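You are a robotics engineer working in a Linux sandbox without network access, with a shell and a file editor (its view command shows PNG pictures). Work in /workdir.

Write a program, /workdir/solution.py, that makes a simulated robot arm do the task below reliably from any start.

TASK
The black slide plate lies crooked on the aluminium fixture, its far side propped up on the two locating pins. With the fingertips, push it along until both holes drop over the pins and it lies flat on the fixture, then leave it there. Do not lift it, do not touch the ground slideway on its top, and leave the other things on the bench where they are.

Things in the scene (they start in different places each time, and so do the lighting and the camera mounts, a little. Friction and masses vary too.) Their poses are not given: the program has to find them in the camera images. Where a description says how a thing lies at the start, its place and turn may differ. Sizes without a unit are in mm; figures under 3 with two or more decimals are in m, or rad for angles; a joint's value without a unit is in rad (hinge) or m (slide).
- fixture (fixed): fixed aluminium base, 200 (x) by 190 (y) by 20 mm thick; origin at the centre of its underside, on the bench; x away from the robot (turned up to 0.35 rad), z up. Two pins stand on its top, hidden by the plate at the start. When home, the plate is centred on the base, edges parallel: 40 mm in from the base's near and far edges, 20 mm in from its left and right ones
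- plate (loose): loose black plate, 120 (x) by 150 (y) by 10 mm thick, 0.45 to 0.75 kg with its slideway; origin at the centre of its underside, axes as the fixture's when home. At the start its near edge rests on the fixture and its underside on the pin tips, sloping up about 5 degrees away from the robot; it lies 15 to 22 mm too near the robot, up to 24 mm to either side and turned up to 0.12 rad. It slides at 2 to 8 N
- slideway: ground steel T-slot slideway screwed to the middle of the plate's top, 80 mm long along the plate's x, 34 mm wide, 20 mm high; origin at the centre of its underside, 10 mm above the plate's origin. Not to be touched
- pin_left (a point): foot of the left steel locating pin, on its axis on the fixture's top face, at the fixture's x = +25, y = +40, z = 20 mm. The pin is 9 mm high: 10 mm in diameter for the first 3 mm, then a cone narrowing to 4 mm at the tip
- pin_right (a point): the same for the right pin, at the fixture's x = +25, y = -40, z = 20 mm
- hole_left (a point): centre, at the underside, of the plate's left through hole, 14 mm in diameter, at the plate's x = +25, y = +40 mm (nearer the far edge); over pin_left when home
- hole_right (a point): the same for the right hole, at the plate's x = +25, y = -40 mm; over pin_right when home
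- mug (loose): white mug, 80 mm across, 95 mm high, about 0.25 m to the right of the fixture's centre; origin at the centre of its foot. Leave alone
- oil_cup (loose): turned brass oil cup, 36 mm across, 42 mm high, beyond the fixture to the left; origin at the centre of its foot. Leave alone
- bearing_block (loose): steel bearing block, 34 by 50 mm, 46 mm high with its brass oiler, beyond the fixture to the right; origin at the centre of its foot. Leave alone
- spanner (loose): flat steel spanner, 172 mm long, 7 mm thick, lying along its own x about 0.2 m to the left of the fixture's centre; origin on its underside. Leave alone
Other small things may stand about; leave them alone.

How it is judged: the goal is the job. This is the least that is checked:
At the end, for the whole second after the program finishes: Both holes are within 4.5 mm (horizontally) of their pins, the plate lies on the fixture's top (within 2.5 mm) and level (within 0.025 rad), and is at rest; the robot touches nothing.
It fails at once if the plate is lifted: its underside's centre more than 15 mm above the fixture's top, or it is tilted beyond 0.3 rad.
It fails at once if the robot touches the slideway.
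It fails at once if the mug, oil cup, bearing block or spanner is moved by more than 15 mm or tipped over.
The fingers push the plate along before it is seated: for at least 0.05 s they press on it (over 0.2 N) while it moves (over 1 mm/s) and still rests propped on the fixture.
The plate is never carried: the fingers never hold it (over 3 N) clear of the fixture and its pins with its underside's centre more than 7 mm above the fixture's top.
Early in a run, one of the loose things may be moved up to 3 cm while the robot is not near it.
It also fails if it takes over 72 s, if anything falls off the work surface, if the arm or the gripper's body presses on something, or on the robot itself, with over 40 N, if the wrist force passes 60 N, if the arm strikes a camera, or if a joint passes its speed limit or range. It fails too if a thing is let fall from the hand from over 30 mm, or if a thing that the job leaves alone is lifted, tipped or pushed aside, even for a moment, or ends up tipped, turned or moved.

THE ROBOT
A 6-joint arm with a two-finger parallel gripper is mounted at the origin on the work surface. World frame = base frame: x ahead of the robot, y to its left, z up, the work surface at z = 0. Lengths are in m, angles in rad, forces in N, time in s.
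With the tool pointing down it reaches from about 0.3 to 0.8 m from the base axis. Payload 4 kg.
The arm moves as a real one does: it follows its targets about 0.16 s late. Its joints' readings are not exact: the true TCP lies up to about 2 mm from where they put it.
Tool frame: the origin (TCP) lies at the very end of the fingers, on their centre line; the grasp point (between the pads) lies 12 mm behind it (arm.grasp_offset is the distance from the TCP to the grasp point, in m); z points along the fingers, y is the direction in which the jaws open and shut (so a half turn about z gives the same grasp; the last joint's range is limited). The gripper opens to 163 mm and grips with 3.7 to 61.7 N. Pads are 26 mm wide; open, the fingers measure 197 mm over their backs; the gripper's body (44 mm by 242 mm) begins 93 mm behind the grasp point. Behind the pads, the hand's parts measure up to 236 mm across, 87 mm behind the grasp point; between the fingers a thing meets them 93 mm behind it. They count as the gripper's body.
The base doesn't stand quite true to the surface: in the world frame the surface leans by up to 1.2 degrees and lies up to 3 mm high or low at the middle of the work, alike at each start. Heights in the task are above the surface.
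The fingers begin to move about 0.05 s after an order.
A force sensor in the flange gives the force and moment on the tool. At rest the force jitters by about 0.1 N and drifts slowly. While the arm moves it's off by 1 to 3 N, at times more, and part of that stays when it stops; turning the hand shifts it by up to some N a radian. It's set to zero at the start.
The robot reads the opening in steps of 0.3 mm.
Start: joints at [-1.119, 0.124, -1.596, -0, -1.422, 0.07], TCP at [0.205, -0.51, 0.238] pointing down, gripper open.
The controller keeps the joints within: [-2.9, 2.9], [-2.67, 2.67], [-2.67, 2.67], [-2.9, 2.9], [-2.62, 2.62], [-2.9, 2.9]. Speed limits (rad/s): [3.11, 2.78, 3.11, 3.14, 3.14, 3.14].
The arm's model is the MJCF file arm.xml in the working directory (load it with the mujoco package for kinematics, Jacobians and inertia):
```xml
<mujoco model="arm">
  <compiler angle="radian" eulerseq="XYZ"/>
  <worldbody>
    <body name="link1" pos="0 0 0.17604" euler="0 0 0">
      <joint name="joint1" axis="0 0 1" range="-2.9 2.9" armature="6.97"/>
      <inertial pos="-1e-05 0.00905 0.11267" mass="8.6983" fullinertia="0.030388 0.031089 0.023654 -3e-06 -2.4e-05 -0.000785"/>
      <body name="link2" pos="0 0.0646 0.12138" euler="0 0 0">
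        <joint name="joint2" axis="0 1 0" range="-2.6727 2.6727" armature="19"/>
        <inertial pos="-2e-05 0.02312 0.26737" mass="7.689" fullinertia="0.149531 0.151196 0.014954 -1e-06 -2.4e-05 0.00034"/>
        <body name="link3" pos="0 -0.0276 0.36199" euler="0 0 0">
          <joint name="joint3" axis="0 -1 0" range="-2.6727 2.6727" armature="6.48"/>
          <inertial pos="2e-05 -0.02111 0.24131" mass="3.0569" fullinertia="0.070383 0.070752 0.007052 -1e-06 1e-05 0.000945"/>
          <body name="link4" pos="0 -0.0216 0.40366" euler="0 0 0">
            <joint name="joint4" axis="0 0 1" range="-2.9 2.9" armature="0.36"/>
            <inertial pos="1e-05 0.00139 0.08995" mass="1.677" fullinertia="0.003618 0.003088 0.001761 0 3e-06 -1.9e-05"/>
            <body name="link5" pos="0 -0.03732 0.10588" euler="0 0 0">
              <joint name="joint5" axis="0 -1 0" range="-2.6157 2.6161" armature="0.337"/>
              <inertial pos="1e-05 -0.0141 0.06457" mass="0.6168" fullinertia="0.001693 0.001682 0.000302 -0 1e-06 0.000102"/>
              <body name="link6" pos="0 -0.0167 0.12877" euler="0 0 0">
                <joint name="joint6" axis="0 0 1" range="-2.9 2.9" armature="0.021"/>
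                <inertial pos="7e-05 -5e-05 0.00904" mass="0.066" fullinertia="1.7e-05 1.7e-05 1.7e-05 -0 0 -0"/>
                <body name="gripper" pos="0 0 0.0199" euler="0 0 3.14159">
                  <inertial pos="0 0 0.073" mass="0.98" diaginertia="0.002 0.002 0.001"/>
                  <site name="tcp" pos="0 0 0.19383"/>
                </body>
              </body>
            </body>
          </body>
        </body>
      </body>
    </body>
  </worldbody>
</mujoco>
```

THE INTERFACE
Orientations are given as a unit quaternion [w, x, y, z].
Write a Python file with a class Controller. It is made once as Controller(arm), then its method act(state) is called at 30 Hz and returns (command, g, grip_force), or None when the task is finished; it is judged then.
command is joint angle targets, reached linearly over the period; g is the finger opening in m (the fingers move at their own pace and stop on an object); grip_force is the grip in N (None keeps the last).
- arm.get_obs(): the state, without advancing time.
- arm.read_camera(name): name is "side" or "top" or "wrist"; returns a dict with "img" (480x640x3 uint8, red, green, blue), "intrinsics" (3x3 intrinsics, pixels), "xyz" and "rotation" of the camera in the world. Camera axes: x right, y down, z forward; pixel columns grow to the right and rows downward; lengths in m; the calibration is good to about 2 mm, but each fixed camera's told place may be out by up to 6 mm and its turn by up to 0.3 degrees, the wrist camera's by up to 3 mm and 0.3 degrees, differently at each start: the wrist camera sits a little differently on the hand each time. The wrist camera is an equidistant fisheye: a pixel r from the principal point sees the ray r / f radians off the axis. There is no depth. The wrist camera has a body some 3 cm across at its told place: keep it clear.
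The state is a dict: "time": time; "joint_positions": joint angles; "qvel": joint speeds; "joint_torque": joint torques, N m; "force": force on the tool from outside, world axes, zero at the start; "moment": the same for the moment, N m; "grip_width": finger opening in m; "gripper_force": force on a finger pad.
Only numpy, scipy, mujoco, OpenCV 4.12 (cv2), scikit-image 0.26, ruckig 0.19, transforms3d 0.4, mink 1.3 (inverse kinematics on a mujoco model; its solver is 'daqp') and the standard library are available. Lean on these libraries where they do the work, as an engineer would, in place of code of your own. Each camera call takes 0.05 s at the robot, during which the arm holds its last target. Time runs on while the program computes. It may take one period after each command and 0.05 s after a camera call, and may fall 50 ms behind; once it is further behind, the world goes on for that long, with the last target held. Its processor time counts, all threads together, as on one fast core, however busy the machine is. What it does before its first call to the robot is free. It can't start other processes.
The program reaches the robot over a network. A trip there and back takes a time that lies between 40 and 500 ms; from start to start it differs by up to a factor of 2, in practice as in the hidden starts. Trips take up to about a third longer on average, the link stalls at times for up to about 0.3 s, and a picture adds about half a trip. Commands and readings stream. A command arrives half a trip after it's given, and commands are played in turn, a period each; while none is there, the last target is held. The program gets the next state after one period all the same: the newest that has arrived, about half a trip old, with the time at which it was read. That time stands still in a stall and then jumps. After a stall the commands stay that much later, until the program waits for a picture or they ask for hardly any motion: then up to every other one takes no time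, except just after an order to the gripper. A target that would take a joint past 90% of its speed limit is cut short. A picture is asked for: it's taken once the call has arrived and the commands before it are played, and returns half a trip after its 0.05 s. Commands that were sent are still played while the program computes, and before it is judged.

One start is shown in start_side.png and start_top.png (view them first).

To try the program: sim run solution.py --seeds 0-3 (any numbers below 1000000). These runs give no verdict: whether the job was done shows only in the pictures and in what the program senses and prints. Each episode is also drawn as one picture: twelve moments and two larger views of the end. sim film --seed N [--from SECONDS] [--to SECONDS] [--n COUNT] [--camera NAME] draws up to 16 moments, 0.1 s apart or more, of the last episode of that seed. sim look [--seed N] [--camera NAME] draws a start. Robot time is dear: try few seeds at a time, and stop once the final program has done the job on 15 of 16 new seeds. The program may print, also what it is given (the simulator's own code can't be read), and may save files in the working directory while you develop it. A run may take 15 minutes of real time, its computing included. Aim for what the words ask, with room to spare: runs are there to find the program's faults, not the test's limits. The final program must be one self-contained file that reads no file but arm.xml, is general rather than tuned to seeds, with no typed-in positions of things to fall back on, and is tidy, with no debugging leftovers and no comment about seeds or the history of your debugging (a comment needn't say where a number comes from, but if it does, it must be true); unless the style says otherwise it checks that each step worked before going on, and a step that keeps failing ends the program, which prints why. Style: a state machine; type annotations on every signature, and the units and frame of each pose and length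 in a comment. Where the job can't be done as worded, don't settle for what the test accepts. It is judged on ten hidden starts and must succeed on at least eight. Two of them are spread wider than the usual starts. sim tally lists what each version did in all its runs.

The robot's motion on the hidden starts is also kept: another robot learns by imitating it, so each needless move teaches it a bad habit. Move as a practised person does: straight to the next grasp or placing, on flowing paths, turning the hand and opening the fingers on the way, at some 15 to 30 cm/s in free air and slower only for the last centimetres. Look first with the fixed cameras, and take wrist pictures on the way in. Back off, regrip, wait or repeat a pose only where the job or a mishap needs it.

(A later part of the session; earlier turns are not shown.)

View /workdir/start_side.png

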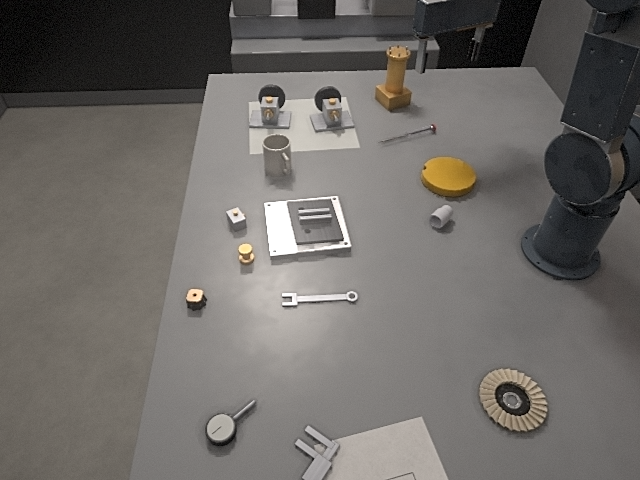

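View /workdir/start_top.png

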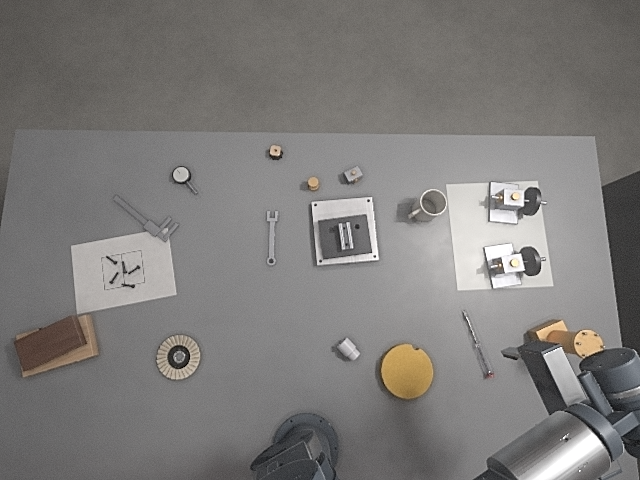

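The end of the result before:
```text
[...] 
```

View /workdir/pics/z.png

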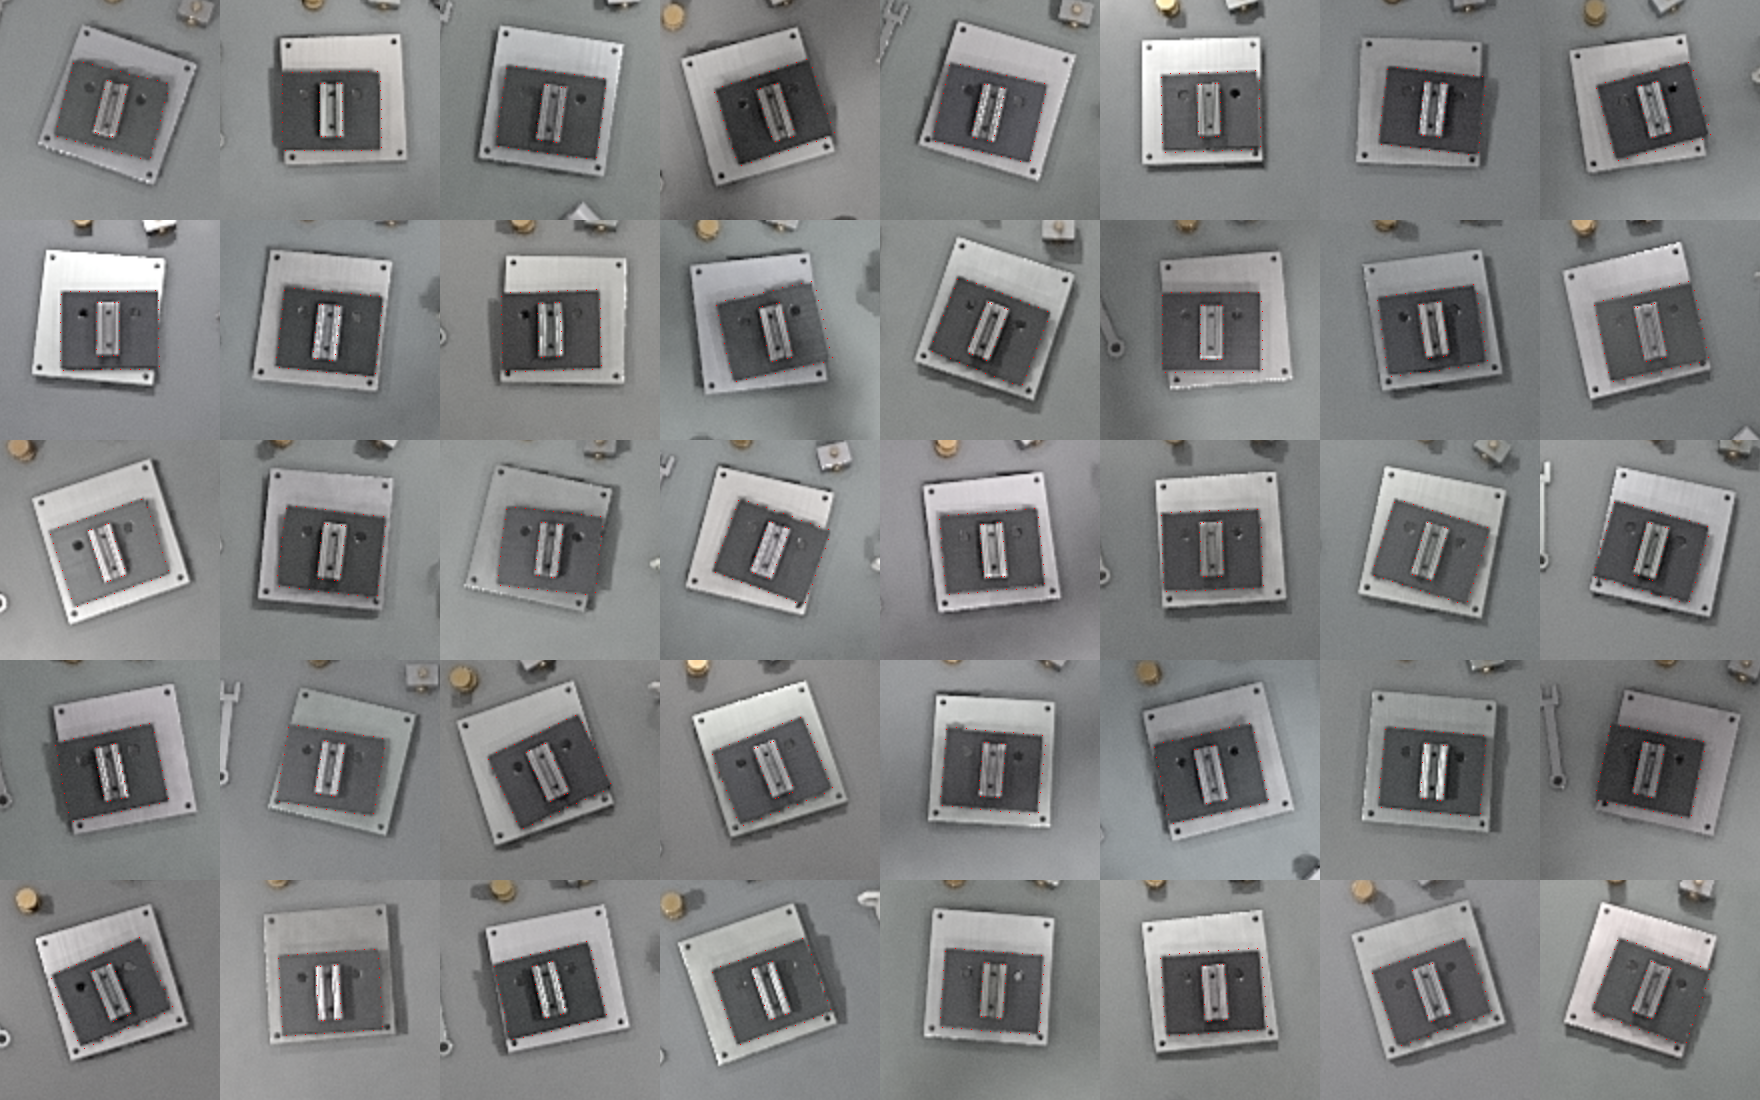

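```bash
cd /workdir; cat solution.py hook.py > dev.py; sim run dev.py --seeds 116,118,107,126,137,111 | grep -v -e drawn -e camfix -e printed
cat > hook3.py <<'E'
_B3=Controller
class Controller(_B3):
    spoiled=False
    def push_home(s):
        if s.spoiled: return super().push_home()
        s.spoiled=True; F=s.fixture; D=pose(y=.009) if s.plate.translation[1]>-.002 else pose(x=.0,y=-.009)
        s.fixture=F*D; s.plate=D.inv()*s.plate; r=super().push_home(); s.fixture=F; return r
E
cat solution.py hook.py hook3.py > dev3.py; sim run dev3.py --seeds 1,6 | grep -v -e drawn -e camfix -e printed
```

```text
seed 116: ran (8.39 s)
  peaks (forces smoothed over 0.04 s; joint_speed as a share of its limit): {'wrist_N': 1.1, 'joint_speed': 0.24}
    t3.55 LOOK True fix [504.5 185.1  22.2   4.9   7.5 312.4] plate [-17.9   4.6   6.8  -0.6 -89.4  11.4] [0.86, 1.0, 0.99, 0.99, 0.99] cpu 0.10
    t6.92 LOOK True fix [504.5 184.8  22.2   5.5   7.7 312.1] plate [ 2.2  1.1  1.   0.6 -5.5  0.2] [1.0, 0.97, 0.97] cpu 0.07
    The plate is seated: holes within 2.4 mm of their pins, slope 0.006 rad.
seed 118: ran (11.29 s, 0.12 s of it while the program computed)
  peaks (forces smoothed over 0.04 s; joint_speed as a share of its limit): {'wrist_N': 1.87, 'joint_speed': 0.19}
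    t3.48 LOOK True fix [ 636.2   67.2   19.3    0.4   19.2 -203. ] plate [-18.1 -22.1   7.1   0.  -94.4  99.9] [0.76, 1.0, 0.81, 0.79, 0.83] cpu 0.15
    t6.72 LOOK True fix [ 636.6   67.    19.     0.8   19.9 -202.4] plate [-17.3  -0.4   7.1  -2.2 -96.4  97.2] [0.94, 0.98, 0.98] cpu 0.09
    t9.77 LOOK True fix [ 636.3   66.9   19.1    1.1   20.  -202.2] plate [  0.5  -1.2   1.8  -0.  -11.8 -14.6] [0.99, 0.99, 0.99] cpu 0.06
    The plate is seated: holes within 1.9 mm of their pins, slope 0.012 rad.
seed 107: ran (10.73 s, 0.12 s of it while the program computed)
  peaks (forces smoothed over 0.04 s; joint_speed as a share of its limit): {'wrist_N': 1.93, 'joint_speed': 0.17}
    t3.00 LOOK True fix [ 673.1 -100.1   18.1    6.2   14.9  163.1] plate [-18.5 -20.3   6.5   1.4 -90.8 116.4] [1.0, 1.0, 0.84, 0.93, 0.94] cpu 0.13
    t6.15 LOOK True fix [ 673.3 -100.3   17.8    5.9   15.   162.5] plate [-19.2  -0.2   7.1   0.4 -98.9 119.3] [0.89, 0.94, 0.94] cpu 0.09
    t9.27 LOOK True fix [ 673.2 -100.2   17.7    6.4   14.4  162.1] plate [ 1.   1.9  0.7 -1.  -2.8 -6.7] [0.93, 0.93, 0.93] cpu 0.06
    The plate is seated: holes within 2.2 mm of their pins, slope 0.003 rad.
seed 126: ran (11.47 s, 0.17 s of it while the program computed)
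  peaks (forces smoothed over 0.04 s; joint_speed as a share of its limit): {'wrist_N': 1.69, 'joint_speed': 0.25}
    t3.47 LOOK True fix [465.2 184.3  23.1  -1.   10.4 335.2] plate [-21.4 -18.9   6.5   2.2 -87.3  99.9] [0.96, 1.0, 0.89, 0.9, 0.89] cpu 0.14
    t6.60 LOOK True fix [465.1 184.5  22.9  -1.3  10.  334. ] plate [-21.5  -0.8   7.    3.5 -90.1 101.6] [0.99, 0.94, 0.94] cpu 0.07
    t9.96 LOOK True fix [465.  184.1  23.   -0.9   9.3 333.2] plate [  1.4   0.1   1.7   2.1  -6.4 -18.6] [1.0, 0.96, 0.96] cpu 0.10
    The plate is seated: holes within 2.2 mm of their pins, slope 0.006 rad.
seed 137: ran (7.43 s, 0.07 s of it while the program computed)
  peaks (forces smoothed over 0.04 s; joint_speed as a share of its limit): {'wrist_N': 1.51, 'joint_speed': 0.19}
    t2.45 LOOK True fix [ 485.8 -177.5   21.2    2.2   12.8   85.4] plate [-18.8  -1.2   6.1   0.5 -95.  -38.1] [1.0, 1.0, 1.0, 0.89, 0.89] cpu 0.16
    t5.94 LOOK True fix [ 485.7 -177.5   21.     2.2   12.8   84.9] plate [ 1.3  0.6  1.1  1.7 -9.  -0.4] [1.0, 0.94, 0.5] cpu 0.09
    The plate is seated: holes within 1.5 mm of their pins, slope 0.009 rad.
seed 111: ran (10.02 s, 0.07 s of it while the program computed)
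  peaks (forces smoothed over 0.04 s; joint_speed as a share of its limit): {'wrist_N': 1.88, 'joint_speed': 0.18}
    t2.30 LOOK True fix [ 482.5 -179.6   22.     1.7   13.4  107.9] plate [-16.4 -19.    7.1   1.9 -96.7 113.1] [0.93, 1.0, 0.91, 0.85, 0.87] cpu 0.16
    t5.43 LOOK True fix [ 482.6 -179.7   21.8    2.    13.8  109.2] plate [-17.   -0.5   6.9  -2.  -94.  115. ] [1.0, 0.95, 0.95] cpu 0.09
    t8.57 LOOK True fix [ 482.5 -179.9   21.9    2.3   14.6  108.2] plate [  1.    0.5   1.5   1.  -11.3 -10.2] [1.0, 0.99, 0.99] cpu 0.09
    The plate is seated: holes within 1.5 mm of their pins, slope 0.011 rad.
6 run
seed 1: ran (11.07 s, 0.07 s of it while the program computed)
  peaks (forces smoothed over 0.04 s; joint_speed as a share of its limit): {'wrist_N': 2.24, 'joint_speed': 0.2}
    t3.22 LOOK True fix [580.7  62.3  20.7   7.2  18.  311.1] plate [-19.6  -3.7   6.9  -0.4 -92.6 -22.2] [0.75, 1.0, 0.99, 0.97, 0.99] cpu 0.14
    t6.72 LOOK True fix [580.8  62.2  20.5   7.7  18.6 310.9] plate [   0.1   -8.     8.3    0.9 -115.2   -0.6] [0.98, 0.95, 0.95] cpu 0.08
    t9.62 LOOK True fix [581.1  62.4  20.6   8.2  19.2 310.8] plate [ -0.6   0.    1.7  -1.9 -10.1  29. ] [0.99, 0.99, 0.99] cpu 0.09
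    The plate is seated: holes within 1.9 mm of their pins, slope 0.010 rad.
seed 6: ran (10.29 s)
  peaks (forces smoothed over 0.04 s; joint_speed as a share of its limit): {'wrist_N': 1.91, 'joint_speed': 0.23}
    t3.11 LOOK True fix [478.3  46.1  22.3   0.5  18.  -89.9] plate [-15.    6.4   6.3   1.1 -89.9 -40.9] [1.0, 1.0, 1.0, 0.97, 0.98] cpu 0.10
    t5.85 LOOK True fix [478.4  46.1  22.1   1.4  17.8 -90.5] plate [-15.1   0.4   6.5  -0.2 -91.9 -41. ] [0.89, 0.94, 0.95] cpu 0.06
    t8.82 LOOK True fix [478.2  45.9  22.1   1.4  18.  -90.2] plate [  1.8   0.2   0.7  -0.5  -7.4 -14.4] [1.0, 0.91, 0.9] cpu 0.07
    The plate is seated: holes within 2.4 mm of their pins, slope 0.007 rad.
2 run
```

```bash
cd /workdir; sed -n 1,85p solution.py; sed -n '/^NEAR_EDGE/,/^# =.*Motion/p' solution.py; sed -n '/The job$/,$p' solution.py; awk 'length>120' solution.py; python -m pyflakes solution.py
```

```text
"""Push a slide plate along its fixture with the fingertips until it drops over the locating pins.

The top camera finds the plate; the wrist camera, calibrated against the finger pads, then measures
plate and fixture. If the plate is off to one side, one open finger pushes it to the middle. Then
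both fingertips, spread along its near edge, square it and push it home.

Lengths are in m, angles in rad, times in s, forces in N. Frames:
  world    the robot's base frame
  fixture  origin at the centre of the fixture's TOP face, x away from the robot, z up
  plate    origin at the centre of the plate's underside; the same as the fixture frame when home
  tool     origin at the TCP, z along the fingers, y along the jaws' travel
  hand     the tool frame turned half over about its x, so that z is up while the fingers point down
"""
from __future__ import annotations

from collections import deque
from dataclasses import dataclass
from enum import Enum, auto
from typing import Any, Callable, Optional, Sequence

import cv2
import mink
import mujoco
import numpy as np
from ruckig import InputParameter, Ruckig, Trajectory
from scipy.spatial.transform import RigidTransform as Pose
from scipy.spatial.transform import Rotation

Array = np.ndarray
Command = tuple[Array, float, float]  # joint targets (rad), finger opening (m), grip (N)

# ---- The parts (m) ----
FIXTURE_HALF = (0.100, 0.095)  # along x, y
FIXTURE_HEIGHT = 0.020
SCREW_HEAD = (0.088, 0.083, 0.002)  # top of a corner screw, fixture frame; mirrored in x and y
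SCREW_RADIUS = 0.0045
PLATE_HALF = (0.060, 0.075)  # along x, y
PLATE_THICKNESS = 0.010
HOLES = np.array([[0.025, 0.040, 0.0], [0.025, -0.040, 0.0]])  # plate frame; also the pins, fixture frame
SLIDEWAY_HALF = (0.040, 0.017)  # along x, y
SLIDEWAY_RAIL = 0.010  # width of each of its two rails
SLIDEWAY_TOP = 0.030  # z, plate frame
PROPPED_SLOPE = 0.087  # rad, of the plate on the pin tips

# ---- The hand (m, tool frame) ----
FINGER_HALF_WIDTH = 0.013  # along x
FINGER_THICKNESS = 0.017  # along y
PAD_HALF_WIDTH = 0.0118  # of the pad's dark part, along x
PAD_RECESS = (0.0006, 0.0024)  # where the dark part seems to end: behind the jaw's face (y), short of the TCP (z)
PAD_GROOVE = (0.009, 0.0062)  # the pad's V groove: half width along x, depth along y
FULL_OPENING = 0.163
PUSH_OPENING = 0.105  # puts the fingertips near the two ends of the plate's near edge
GRIP = 5.0  # N; nothing is gripped
TOOL_IN_HAND = Pose.from_rotation(Rotation.from_euler("x", np.pi))

# ---- The moves ----
PERIOD = 1 / 30  # s
CLEAR_HEIGHT = 0.040  # m, fingertips above the fixture's top: clears the slideway
PUSH_HEIGHT = 0.0055  # m, fingertips above the fixture's top: about halfway up the plate's near edge
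FIRST_LOOK = (-0.025, 0.0, 0.090)  # m, TCP from the plate's footprint: shows the whole fixture
SECOND_LOOK = (-0.068, 0.0, 0.045)  # m, TCP from the plate's footprint: shows the whole plate
LAST_LOOK = (-0.080, 0.0, 0.085)  # m, TCP in the fixture frame: straight up from the end of the push home
RETRY_RISE = 0.03  # m, for a wider view after a picture that could not be read
DRAG_CENTRE = -0.017  # m, x in the plate frame: pushed sideways here, the propped plate hardly turns
STANDOFF = 0.007  # m, between fingertips and plate before and after a push
FREE_SPEED, NEAR_SPEED, PUSH_SPEED = 0.28, 0.15, 0.04  # m/s
ACCELERATION, JERK = 0.8, 6.0  # m/s^2, m/s^3
TURN_RADIUS = 0.15  # m; a turn of the hand is timed as a move of this radius times its angle
SETTLE_TIME = 0.13  # s, for the arm to catch up with its targets
FINGER_TIME = 0.3  # s, for the fingers to go from one of the two openings to the other

# ---- The checks ----
WORK_CENTRE, WORK_REACH = 0.55, (0.25, 0.45)  # m, world frame: the area ahead that the arm can reach
MIN_FIT = 0.5  # share of an outline that must be found in a picture
SIDE_SLACK = 0.002  # m of sideways error that the pins' cones take up
SIDE_CARRY = 0.25  # sideways travel per unit of forward travel that the push home can add
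SEATED_MISS = 0.004  # m, hole from pin: the pins' own play plus the camera's error
SEATED_SLOPE = 0.025  # rad
FORCE_LIMIT = 16.0  # N
MAX_PICTURE_TRIES = 3
MAX_ROUNDS = 5


def pose(x: float = 0.0, y: float = 0.0, z: float = 0.0, yaw: float = 0.0, pitch: float = 0.0) -> Pose:
    """A pose from its place (m) and its turns about z and then its own y (rad)."""
NEAR_EDGE = pose(x=-PLATE_HALF[0])  # plate frame: the edge that rests on the fixture


def sloped(flat: Pose, slope: float) -> Pose:
    """A plate pose raised by `slope` (rad) about its near edge."""
    return flat * NEAR_EDGE * pose(pitch=-slope) * NEAR_EDGE.inv()


def find_plate_roughly(view: View) -> Optional[Pose]:
    """The plate's footprint on the fixture's top (world frame) in a fixed camera's view, if it is seen."""
    found = view.search(PLATE_OUTLINE, pose(x=WORK_CENTRE, z=FIXTURE_HEIGHT + 0.005), WORK_REACH, 0.75, 0.007)
    guess = sloped(found * pose(z=-0.005), PROPPED_SLOPE)
    plate, share = view.fit(PLATE_OUTLINE, guess, [0.01, 0.01, 0.001, 0.003, 0.003, 0.1], (3, 2, 1))
    return pose(z=FIXTURE_HEIGHT) * footprint(plate) if share > MIN_FIT else None


def find_fixture(view: View, near: Pose, known: bool) -> Optional[Pose]:
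    """The fixture's pose (world frame) in a wrist view, if it is seen.

    `near` (world frame) is its last measured pose if `known`, otherwise a rough guess.
    """
    if known:
        fixture, share = view.fit(FIXTURE_OUTLINE, near, [0.002, 0.002, 0.001, 0.003, 0.003, 0.005], (4, 3, 2))
    else:
        guess = view.search(FIXTURE_OUTLINE, near, (0.06, 0.06), 0.3, 0.003)
        fixture, share = view.fit(FIXTURE_OUTLINE, guess, [0.005, 0.005, 0.005, 0.015, 0.015, 0.03])
    return fixture if share > MIN_FIT else None


def find_plate(view: View, fixture: Pose) -> Optional[Pose]:
    """The plate's pose (fixture frame) in a wrist view, if it is seen; `fixture` is in the world frame."""
    found = view.search(PLATE_OUTLINE, fixture * pose(x=-0.01, z=0.003), (0.045, 0.06), 0.3, 0.003)
    fits = [view.fit(PLATE_OUTLINE, sloped(found * pose(z=-0.003), slope),
                     [0.004, 0.004, 0.0007, 0.006, 0.05, 0.03], pivot=NEAR_EDGE) for slope in (0.0, PROPPED_SLOPE)]
    plate, share = max(fits, key=lambda fit: fit[1])
    return fixture.inv() * plate if share > MIN_FIT else None


# ================================================================================= Motion
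# ================================================================================= The job


class State(Enum):
    SURVEY = auto()  # find the plate from afar, calibrate the wrist camera, move over the plate
    LOOK = auto()  # measure from above; finish, or choose the next push
    PUSH_SIDEWAYS = auto()  # straddle the plate, push it to the middle, hop back to its near edge
    PUSH_HOME = auto()  # go down behind the plate, square it and push it over the pins
    WITHDRAW = auto()  # leave the plate and rise
    DONE = auto()
    FAILED = auto()


class Controller:
    """A state machine: each state's handler queues a move and names the state that follows it."""

    def __init__(self, arm: Any) -> None:
        cv2.setNumThreads(1)
        self.arm = arm
        self.kinematics = Kinematics()
        self.handlers: dict[State, Callable[[], State]] = {
            State.SURVEY: self.survey, State.LOOK: self.look, State.PUSH_SIDEWAYS: self.push_sideways,
            State.PUSH_HOME: self.push_home, State.WITHDRAW: self.withdraw}
        self.state = State.SURVEY
        self.queue: deque[tuple[Pose, float]] = deque()  # hand pose (world frame) and opening (m) per period
        self.opening = FULL_OPENING  # m, as last ordered
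        self.camera_fix = Pose.identity()  # the true wrist camera in the told one's frame
        self.tool_in_camera = Pose.identity()  # the tool in the true wrist camera's frame
        self.fixture = Pose.identity()  # world frame
        self.fixture_known = False  # whether the wrist camera has measured it
        self.plate = Pose.identity()  # fixture frame
        self.rest_force: Optional[Array] = None  # N, world frame; set while the force is being watched
        self.bad_pictures = 0
        self.rounds = 0
        self.obs = arm.get_obs()
        self.joints = np.array(self.obs["joint_positions"])  # rad, as last ordered
        self.hand = self.kinematics.hand(self.joints)  # world frame, as last ordered

    def act(self, state: dict[str, Any]) -> Optional[Command]:
        """The next command, or None once the job is over."""
        self.obs = state
        if self.rest_force is not None and np.linalg.norm(state["force"] - self.rest_force) > FORCE_LIMIT:
            self.abandon_push()
        while not self.queue:
            if self.state in (State.DONE, State.FAILED):
                return None
            self.state = self.handlers[self.state]()
        self.hand, self.opening = self.queue.popleft()
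        self.joints = self.kinematics.joints(self.hand, self.joints)
        return self.joints, self.opening, GRIP

    # ---- States ----

    def survey(self) -> State:
        plate = find_plate_roughly(View(self.arm.read_camera("top"), fisheye=False))  # world frame
        if plate is None:
            plate = find_plate_roughly(View(self.arm.read_camera("side"), fisheye=False))
        if plate is None:
            return self.retry(State.SURVEY, "the fixed cameras do not show the plate")
        if not self.calibrate_wrist_camera():
            return self.retry(State.SURVEY, "the wrist camera does not show the finger pads")
        self.bad_pictures = 0
        self.fixture = plate
        self.move([Leg(plate * pose(*FIRST_LOOK), FREE_SPEED)], FULL_OPENING)
        self.hold(SETTLE_TIME)
        return State.LOOK

    def look(self) -> State:
        if not self.measure():
            self.move([Leg(self.hand * pose(z=RETRY_RISE), NEAR_SPEED)], self.opening)
            return self.retry(State.LOOK, "the wrist camera does not show the plate on the fixture")
        miss = np.linalg.norm((self.plate.apply(HOLES) - HOLES)[:, :2], axis=1).max()  # m
        slope = abs(self.plate.rotation.as_euler("ZYX")[1])  # rad
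        report = f"holes within {1000 * miss:.1f} mm of their pins, slope {slope:.3f} rad"
        if miss < SEATED_MISS and slope < SEATED_SLOPE:
            print(f"The plate is seated: {report}.")
            return State.DONE
        if self.rounds == MAX_ROUNDS:
            return self.fail(f"the plate is not seated after {MAX_ROUNDS} rounds of pushing: {report}")
        self.rounds += 1
        self.rest_force = np.array(self.obs["force"])
        return State.PUSH_HOME if self.lined_up() else State.PUSH_SIDEWAYS

    def push_sideways(self) -> State:
        error = self.plate.translation[1]  # m, fixture frame
        before = self.fixture * footprint(self.plate)  # the plate, world frame
        after = self.fixture * pose(y=-error) * footprint(self.plate)
        play = np.sign(error) * (FULL_OPENING / 2 - PLATE_HALF[1])  # m, the pushing finger's gap when centred
        self.move([Leg(before * pose(DRAG_CENTRE, z=CLEAR_HEIGHT), FREE_SPEED),
                   Leg(before * pose(DRAG_CENTRE, z=PUSH_HEIGHT), NEAR_SPEED, 0.3),
                   Leg(after * pose(DRAG_CENTRE, -play, PUSH_HEIGHT), PUSH_SPEED, 0.1),
                   Leg(after * pose(DRAG_CENTRE, z=PUSH_HEIGHT), NEAR_SPEED),
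                   Leg(after * pose(DRAG_CENTRE, z=CLEAR_HEIGHT), NEAR_SPEED, 0.2),
                   Leg(after * pose(*SECOND_LOOK), NEAR_SPEED, 0.3)], FULL_OPENING, PUSH_OPENING)
        self.hold(SETTLE_TIME)
        return State.LOOK

    def push_home(self) -> State:
        # The near edge is pushed, unless the plate has gone past home.
        end = np.sign(self.plate.translation[0] - SIDE_SLACK)
        touching = pose(x=end * (PLATE_HALF[0] + FINGER_HALF_WIDTH), z=PUSH_HEIGHT)  # the hand, plate frame
        start = self.fixture * footprint(self.plate) * touching  # the hand, world frame
        self.move([Leg(start * pose(x=end * STANDOFF, z=CLEAR_HEIGHT - PUSH_HEIGHT), FREE_SPEED),
                   Leg(start * pose(x=end * STANDOFF), NEAR_SPEED, 0.3),
                   Leg(start, PUSH_SPEED, 0.1),
                   Leg(self.fixture * touching, PUSH_SPEED, 0.15)], PUSH_OPENING)
        self.hold(SETTLE_TIME)
        return State.WITHDRAW

    def withdraw(self) -> State:
        self.rest_force = None
        here = self.fixture.inv() * self.hand  # the hand, fixture frame
        legs = []
        if self.opening == PUSH_OPENING:  # the fingertips may be against the plate: ease off before rising
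            here = here * pose(x=np.sign(here.translation[0]) * STANDOFF)
            legs.append(Leg(self.fixture * here, NEAR_SPEED))
        self.move([*legs, Leg(self.fixture * footprint(here) * pose(z=CLEAR_HEIGHT), NEAR_SPEED, 0.2),
                   Leg(self.fixture * pose(*LAST_LOOK), FREE_SPEED, 0.25)], self.opening)
        self.hold(SETTLE_TIME)
        return State.LOOK

    # ---- Mishaps ----

    def abandon_push(self) -> None:
        """Stop pressing where the hand now is and withdraw."""
        print(f"A push met over {FORCE_LIMIT:.0f} N; withdrawing to look again.")
        self.queue.clear()
        self.hand = self.kinematics.hand(np.array(self.obs["joint_positions"]))
        self.state = State.WITHDRAW

    def retry(self, state: State, reason: str) -> State:
        """Take a state's pictures again, unless they keep failing."""
        self.bad_pictures += 1
        if self.bad_pictures >= MAX_PICTURE_TRIES:
            return self.fail(reason)
        self.hold(SETTLE_TIME)
        return state

    @staticmethod
    def fail(reason: str) -> State:
        print(f"Giving up: {reason}.")
        return State.FAILED

    # ---- Sensing ----

    def calibrate_wrist_camera(self) -> bool:
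        """Correct the wrist camera's told pose by where it sees the pads. The arm must be at rest."""
        view = View(self.arm.read_camera("wrist"), fisheye=True)
        tool = self.kinematics.hand(np.array(self.obs["joint_positions"])) * TOOL_IN_HAND  # world frame
        seen, share = view.fit(pad_outline(self.obs["grip_width"]), tool, [0.003] * 3 + [0.004] * 3, (12, 8, 5, 3, 2))
        self.tool_in_camera = view.camera.inv() * seen
        self.camera_fix = view.camera.inv() * tool * self.tool_in_camera.inv()
        return share > MIN_FIT

    def measure(self) -> bool:
        """Update the fixture's and the plate's poses from a wrist picture; False if either is not seen."""
        view = View(self.arm.read_camera("wrist"), fisheye=True)
        view.camera = view.camera * self.camera_fix
        view.hide_fingers(view.camera * self.tool_in_camera, (self.obs["grip_width"], self.opening))
        fixture = find_fixture(view, self.fixture, self.fixture_known)
        plate = None if fixture is None else find_plate(view, fixture)
        self.fixture_known = plate is not None
        if plate is None:
            return False
        self.fixture, self.plate, self.bad_pictures = fixture, plate, 0
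        return True

    # ---- Planning ----

    def lined_up(self) -> bool:
        """Whether the plate is near enough to the middle for the push home to do the rest."""
        x, y, _ = self.plate.translation  # m, fixture frame
        return abs(y) < SIDE_SLACK + SIDE_CARRY * abs(x)

    def move(self, legs: Sequence[Leg], opening: float, last_opening: Optional[float] = None) -> None:
        """Queue a flowing move from the hand's last ordered pose.

        The fingers are at `opening` (m); they change to any `last_opening` (m) as the move ends.
        """
        path = blend(self.hand, legs)
        switch = len(path) - (0 if last_opening is None else round((FINGER_TIME - SETTLE_TIME) / PERIOD))
        self.queue.extend((hand, opening if index < switch else last_opening) for index, hand in enumerate(path))

    def hold(self, duration: float) -> None:
        """Queue `duration` (s) at rest after what is queued."""
        last = self.queue[-1] if self.queue else (self.hand, self.opening)
        self.queue.extend([last] * round(duration / PERIOD))
```

```bash
cd /workdir; python - <<'E'
s=open('solution.py').read()
def rep(a,b):
    global s
    assert s.count(a)==1,a
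    s=s.replace(a,b)
rep('''    found = view.search(PLATE_OUTLINE, pose(x=WORK_CENTRE, z=FIXTURE_HEIGHT + 0.005), WORK_REACH, 0.75, 0.007)
    guess = sloped(found * pose(z=-0.005), PROPPED_SLOPE)
''','''    rise = PLATE_HALF[0] * PROPPED_SLOPE  # m, the propped plate's centre above the fixture's top
    found = view.search(PLATE_OUTLINE, pose(x=WORK_CENTRE, z=FIXTURE_HEIGHT + rise), WORK_REACH, turn=0.75, cell=0.007)
    guess = sloped(found * pose(z=-rise), PROPPED_SLOPE)
''')
rep("near, (0.06, 0.06), 0.3, 0.003)","near, reach=(0.06, 0.06), turn=0.3, cell=0.003)")
rep('''    found = view.search(PLATE_OUTLINE, fixture * pose(x=-0.01, z=0.003), (0.045, 0.06), 0.3, 0.003)
    fits = [view.fit(PLATE_OUTLINE, sloped(found * pose(z=-0.003), slope),
''','''    rise = PLATE_HALF[0] * PROPPED_SLOPE / 2  # m, the plate's centre halfway between flat and propped
    found = view.search(PLATE_OUTLINE, fixture * pose(z=rise), reach=(0.055, 0.06), turn=0.3, cell=0.003)
    fits = [view.fit(PLATE_OUTLINE, sloped(found * pose(z=-rise), slope),
''')
rep("FULL_OPENING = 0.163\n","FULL_OPENING = 0.163  # wide enough to straddle the plate\n")
rep("# m, world frame: the area ahead that the arm can reach","# m, world frame: middle (x) and half size (x, y) of the area searched")
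open('solution.py','w').write(s)
E
awk 'length>120' solution.py; sim run solution.py --seeds 2000-2007 | grep -v -e printed
```

```text
seed 2000: ran (10.57 s)
  peaks (forces smoothed over 0.04 s; joint_speed as a share of its limit): {'wrist_N': 1.68, 'joint_speed': 0.21}
    The plate is seated: holes within 1.9 mm of their pins, slope 0.012 rad.
seed 2001: ran (9.82 s)
  peaks (forces smoothed over 0.04 s; joint_speed as a share of its limit): {'wrist_N': 1.67, 'joint_speed': 0.19}
    The plate is seated: holes within 2.3 mm of their pins, slope 0.008 rad.
seed 2002: ran (8.12 s)
  peaks (forces smoothed over 0.04 s; joint_speed as a share of its limit): {'wrist_N': 1.69, 'joint_speed': 0.22}
    The plate is seated: holes within 2.5 mm of their pins, slope 0.008 rad.
seed 2003: ran (10.99 s)
  peaks (forces smoothed over 0.04 s; joint_speed as a share of its limit): {'wrist_N': 1.37, 'joint_speed': 0.22}
    The plate is seated: holes within 0.8 mm of their pins, slope 0.004 rad.
seed 2004: ran (10.63 s)
  peaks (forces smoothed over 0.04 s; joint_speed as a share of its limit): {'wrist_N': 1.73, 'joint_speed': 0.17}
    The plate is seated: holes within 2.6 mm of their pins, slope 0.008 rad.
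seed 2005: ran (8.61 s)
  peaks (forces smoothed over 0.04 s; joint_speed as a share of its limit): {'wrist_N': 1.57, 'joint_speed': 0.19}
    The plate is seated: holes within 2.3 mm of their pins, slope 0.001 rad.
seed 2006: ran (11.21 s)
  peaks (forces smoothed over 0.04 s; joint_speed as a share of its limit): {'wrist_N': 1.91, 'joint_speed': 0.19}
    The plate is seated: holes within 2.9 mm of their pins, slope 0.004 rad.
seed 2007: ran (7.63 s)
  peaks (forces smoothed over 0.04 s; joint_speed as a share of its limit): {'wrist_N': 1.56, 'joint_speed': 0.19}
    The plate is seated: holes within 2.6 mm of their pins, slope 0.005 rad.
seed 2000 drawn, picture: /workdir/pics/film_35_2000.png
seed 2001 drawn, picture: /workdir/pics/film_35_2001.png
seed 2002 drawn, picture: /workdir/pics/film_35_2002.png
seed 2003 drawn, picture: /workdir/pics/film_35_2003.png
seed 2004 drawn, picture: /workdir/pics/film_35_2004.png
seed 2005 drawn, picture: /workdir/pics/film_35_2005.png
seed 2006 drawn, picture: /workdir/pics/film_35_2006.png
seed 2007 drawn, picture: /workdir/pics/film_35_2007.png
8 run
```

```bash
cd /workdir; sim run solution.py --seeds 2008-2015 | grep -v -e printed -e drawn; python -c "
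import cv2,glob,numpy as np
T=[cv2.imread(sorted(glob.glob(f'pics/film_*_{s}.png'))[-1])[675:1000,90:510] for s in range(2000,2016)]
cv2.imwrite('pics/z.png',np.vstack([np.hstack(T[i:i+4]) for i in range(0,16,4)]))"; sim film --seed 2006 --from 3.5 --to 9.8 --n 16 --camera wrist; sim tally
```

View /workdir/pics/z.png

```text
seed 2008: ran (10.79 s)
  peaks (forces smoothed over 0.04 s; joint_speed as a share of its limit): {'wrist_N': 1.67, 'joint_speed': 0.19}
    The plate is seated: holes within 1.5 mm of their pins, slope 0.005 rad.
seed 2009: ran (8.32 s)
  peaks (forces smoothed over 0.04 s; joint_speed as a share of its limit): {'wrist_N': 1.97, 'joint_speed': 0.19}
    The plate is seated: holes within 2.7 mm of their pins, slope 0.000 rad.
seed 2010: ran (8.37 s, 0.05 s of it while the program computed)
  peaks (forces smoothed over 0.04 s; joint_speed as a share of its limit): {'wrist_N': 1.49, 'joint_speed': 0.21}
    The plate is seated: holes within 1.8 mm of their pins, slope 0.011 rad.
seed 2011: ran (7.51 s)
  peaks (forces smoothed over 0.04 s; joint_speed as a share of its limit): {'wrist_N': 1.29, 'joint_speed': 0.18}
    The plate is seated: holes within 2.4 mm of their pins, slope 0.012 rad.
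seed 2012: ran (10.21 s)
  peaks (forces smoothed over 0.04 s; joint_speed as a share of its limit): {'wrist_N': 2.16, 'joint_speed': 0.18}
    The plate is seated: holes within 1.4 mm of their pins, slope 0.004 rad.
seed 2013: ran (8.05 s)
  peaks (forces smoothed over 0.04 s; joint_speed as a share of its limit): {'wrist_N': 1.12, 'joint_speed': 0.19}
    The plate is seated: holes within 2.4 mm of their pins, slope 0.000 rad.
seed 2014: ran (11.07 s)
  peaks (forces smoothed over 0.04 s; joint_speed as a share of its limit): {'wrist_N': 2.04, 'joint_speed': 0.2}
    The plate is seated: holes within 1.9 mm of their pins, slope 0.006 rad.
seed 2015: ran (10.31 s)
  peaks (forces smoothed over 0.04 s; joint_speed as a share of its limit): {'wrist_N': 1.5, 'joint_speed': 0.17}
    The plate is seated: holes within 1.3 mm of their pins, slope 0.011 rad.
8 run
picture: /workdir/pics/part_2_2006.png
version 1, probe.py: 3 runs, on seeds 0-2; peak wrist force 0 N, highest fall 0 mm, largest shift of a thing to be left alone 0 mm
version 2, probe.py: 3 runs, on seeds 0-2; peak wrist force 1 N, highest fall 0 mm, largest shift of a thing to be left alone 0 mm
version 3, dev.py: 3 runs, on seeds 0-2; peak wrist force 50 N, highest fall 1 mm, largest shift of a thing to be left alone 0 mm
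version 4, dev2.py: 6 runs, on seeds 3-8; peak wrist force 15 N, highest fall 0 mm, largest shift of a thing to be left alone 0 mm
version 5, dev.py: 4 runs, on seeds 0,2,5,7; peak wrist force 2 N, highest fall 1 mm, largest shift of a thing to be left alone 0 mm
version 6, dev.py: 6 runs, on seeds 107,111,116,118,126,137; peak wrist force 2 N, highest fall 2 mm, largest shift of a thing to be left alone 0 mm
version 7, dev3.py: 2 runs, on seeds 1,6; peak wrist force 2 N, highest fall 1 mm, largest shift of a thing to be left alone 0 mm
version 8, solution.py as it stands: 16 runs, on seeds 2000-2015; peak wrist force 2 N, highest fall 1 mm, largest shift of a thing to be left alone 0 mm
```

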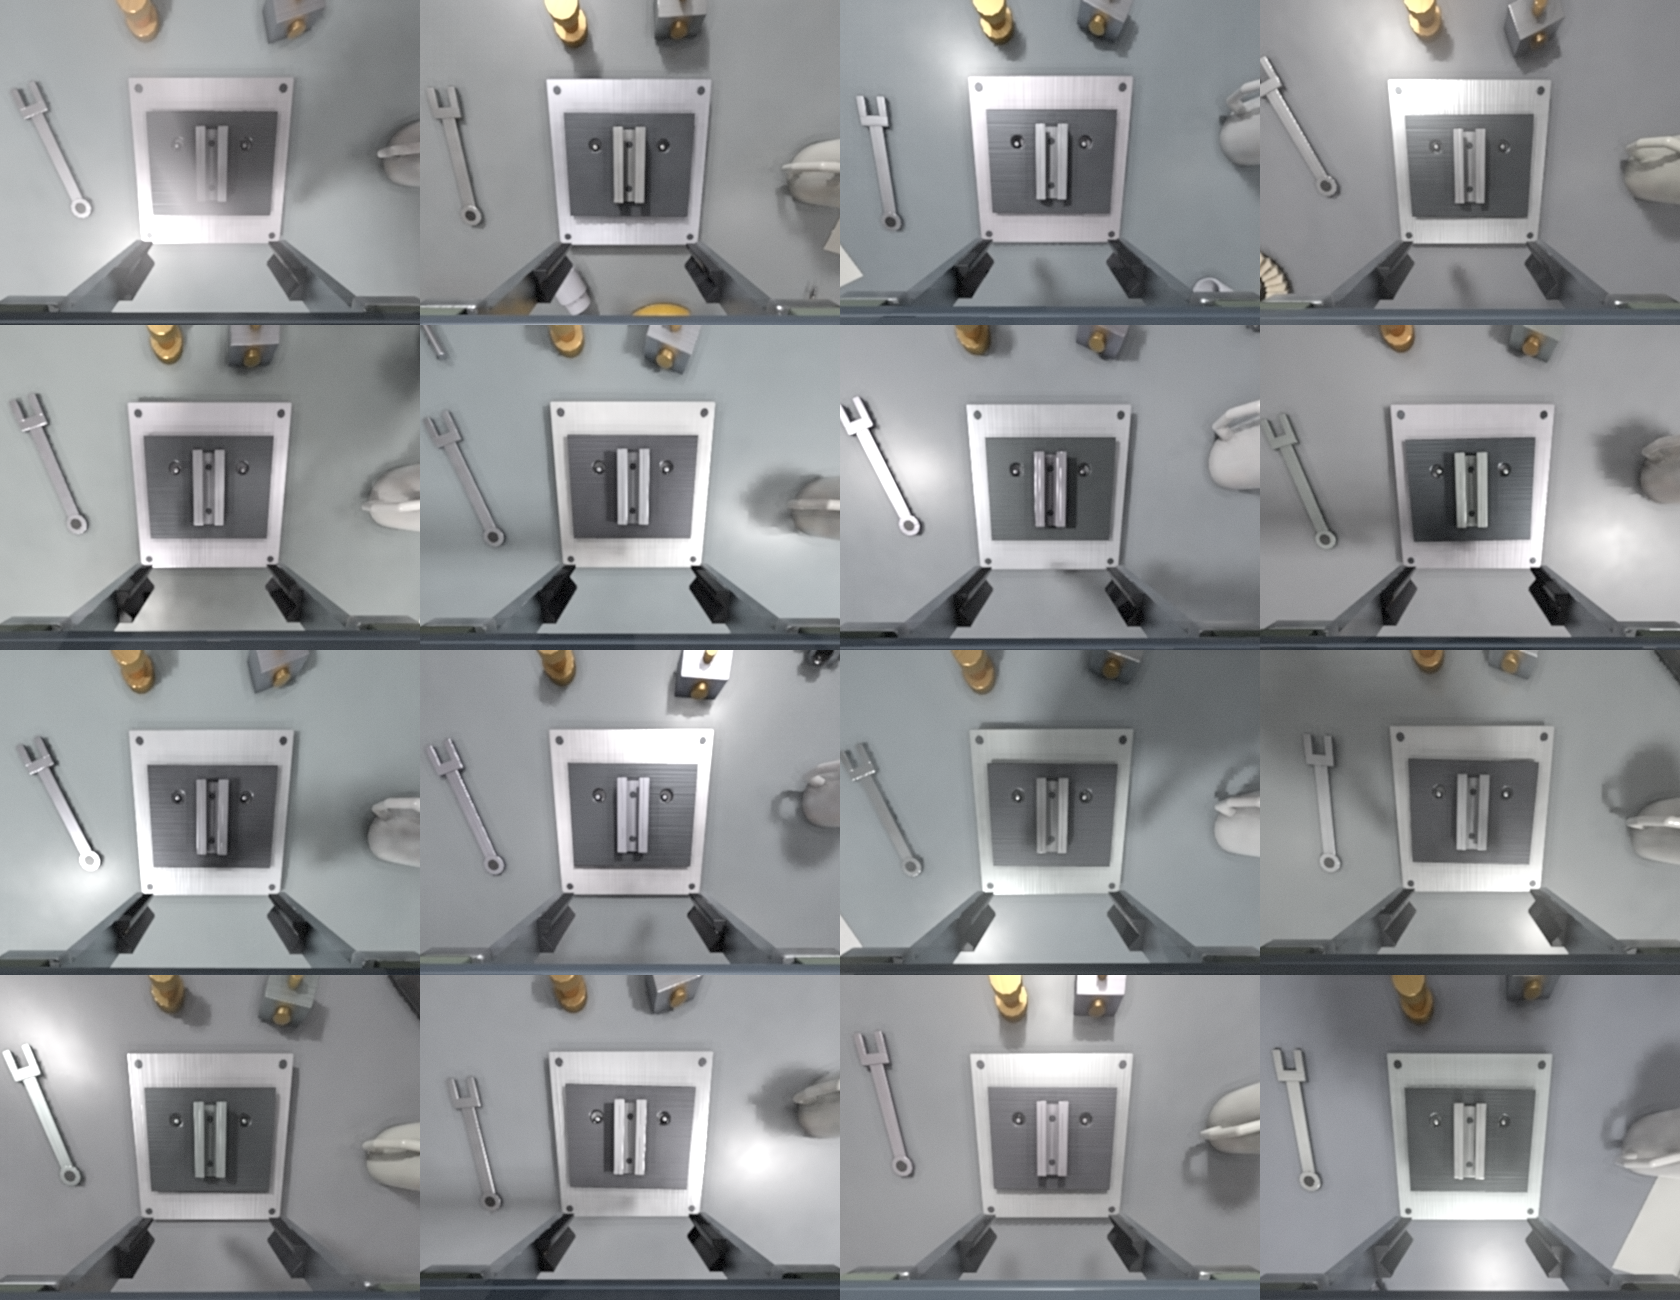

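View /workdir/pics/part_2_2006.png

```bash
cd /workdir; mkdir -p dev && mv an*.py tr*.py hook*.py dev*.py probe.py vis.py data looks dev/; ls; grep -n -i -e seed -e dbg -e pickle solution.py
```

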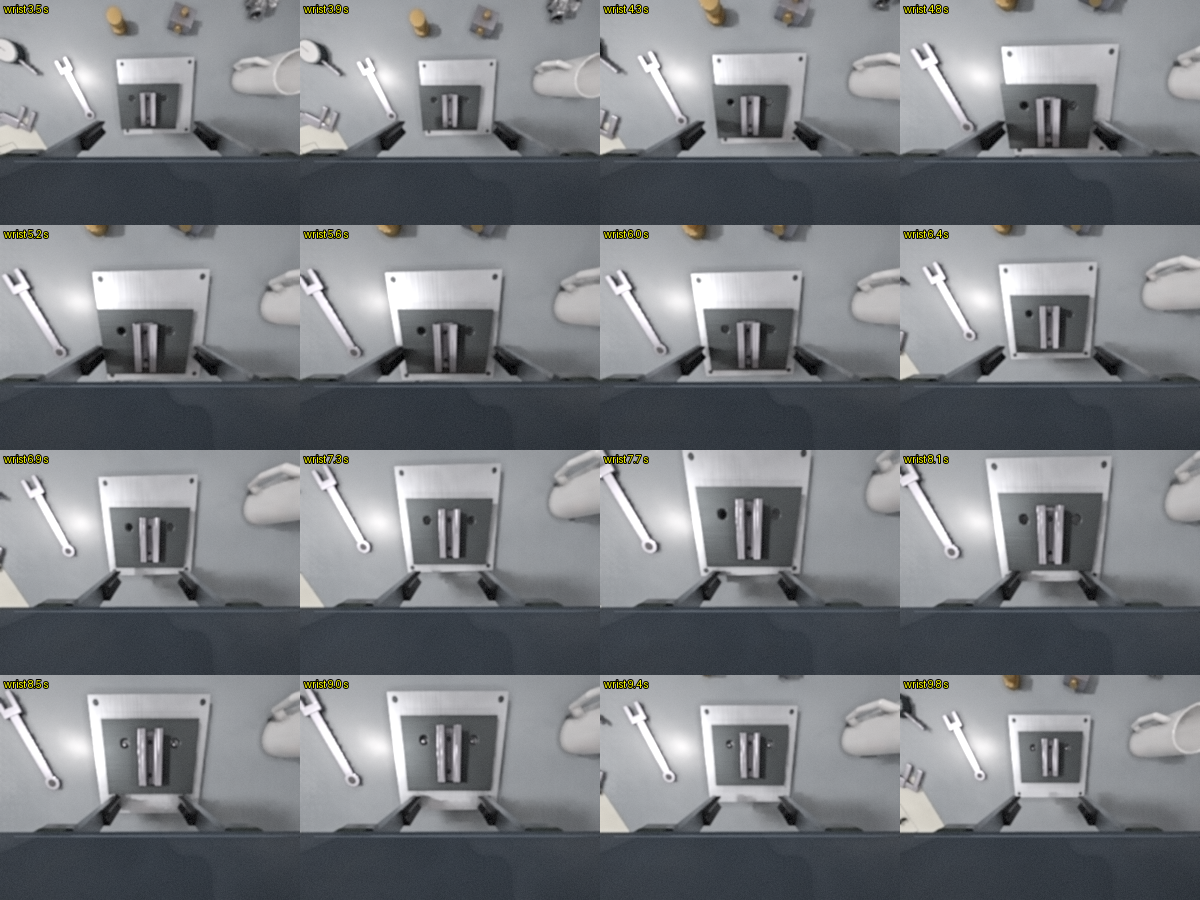

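```text
arm.xml
dev
pics
solution.py
start_side.png
start_top.png
```

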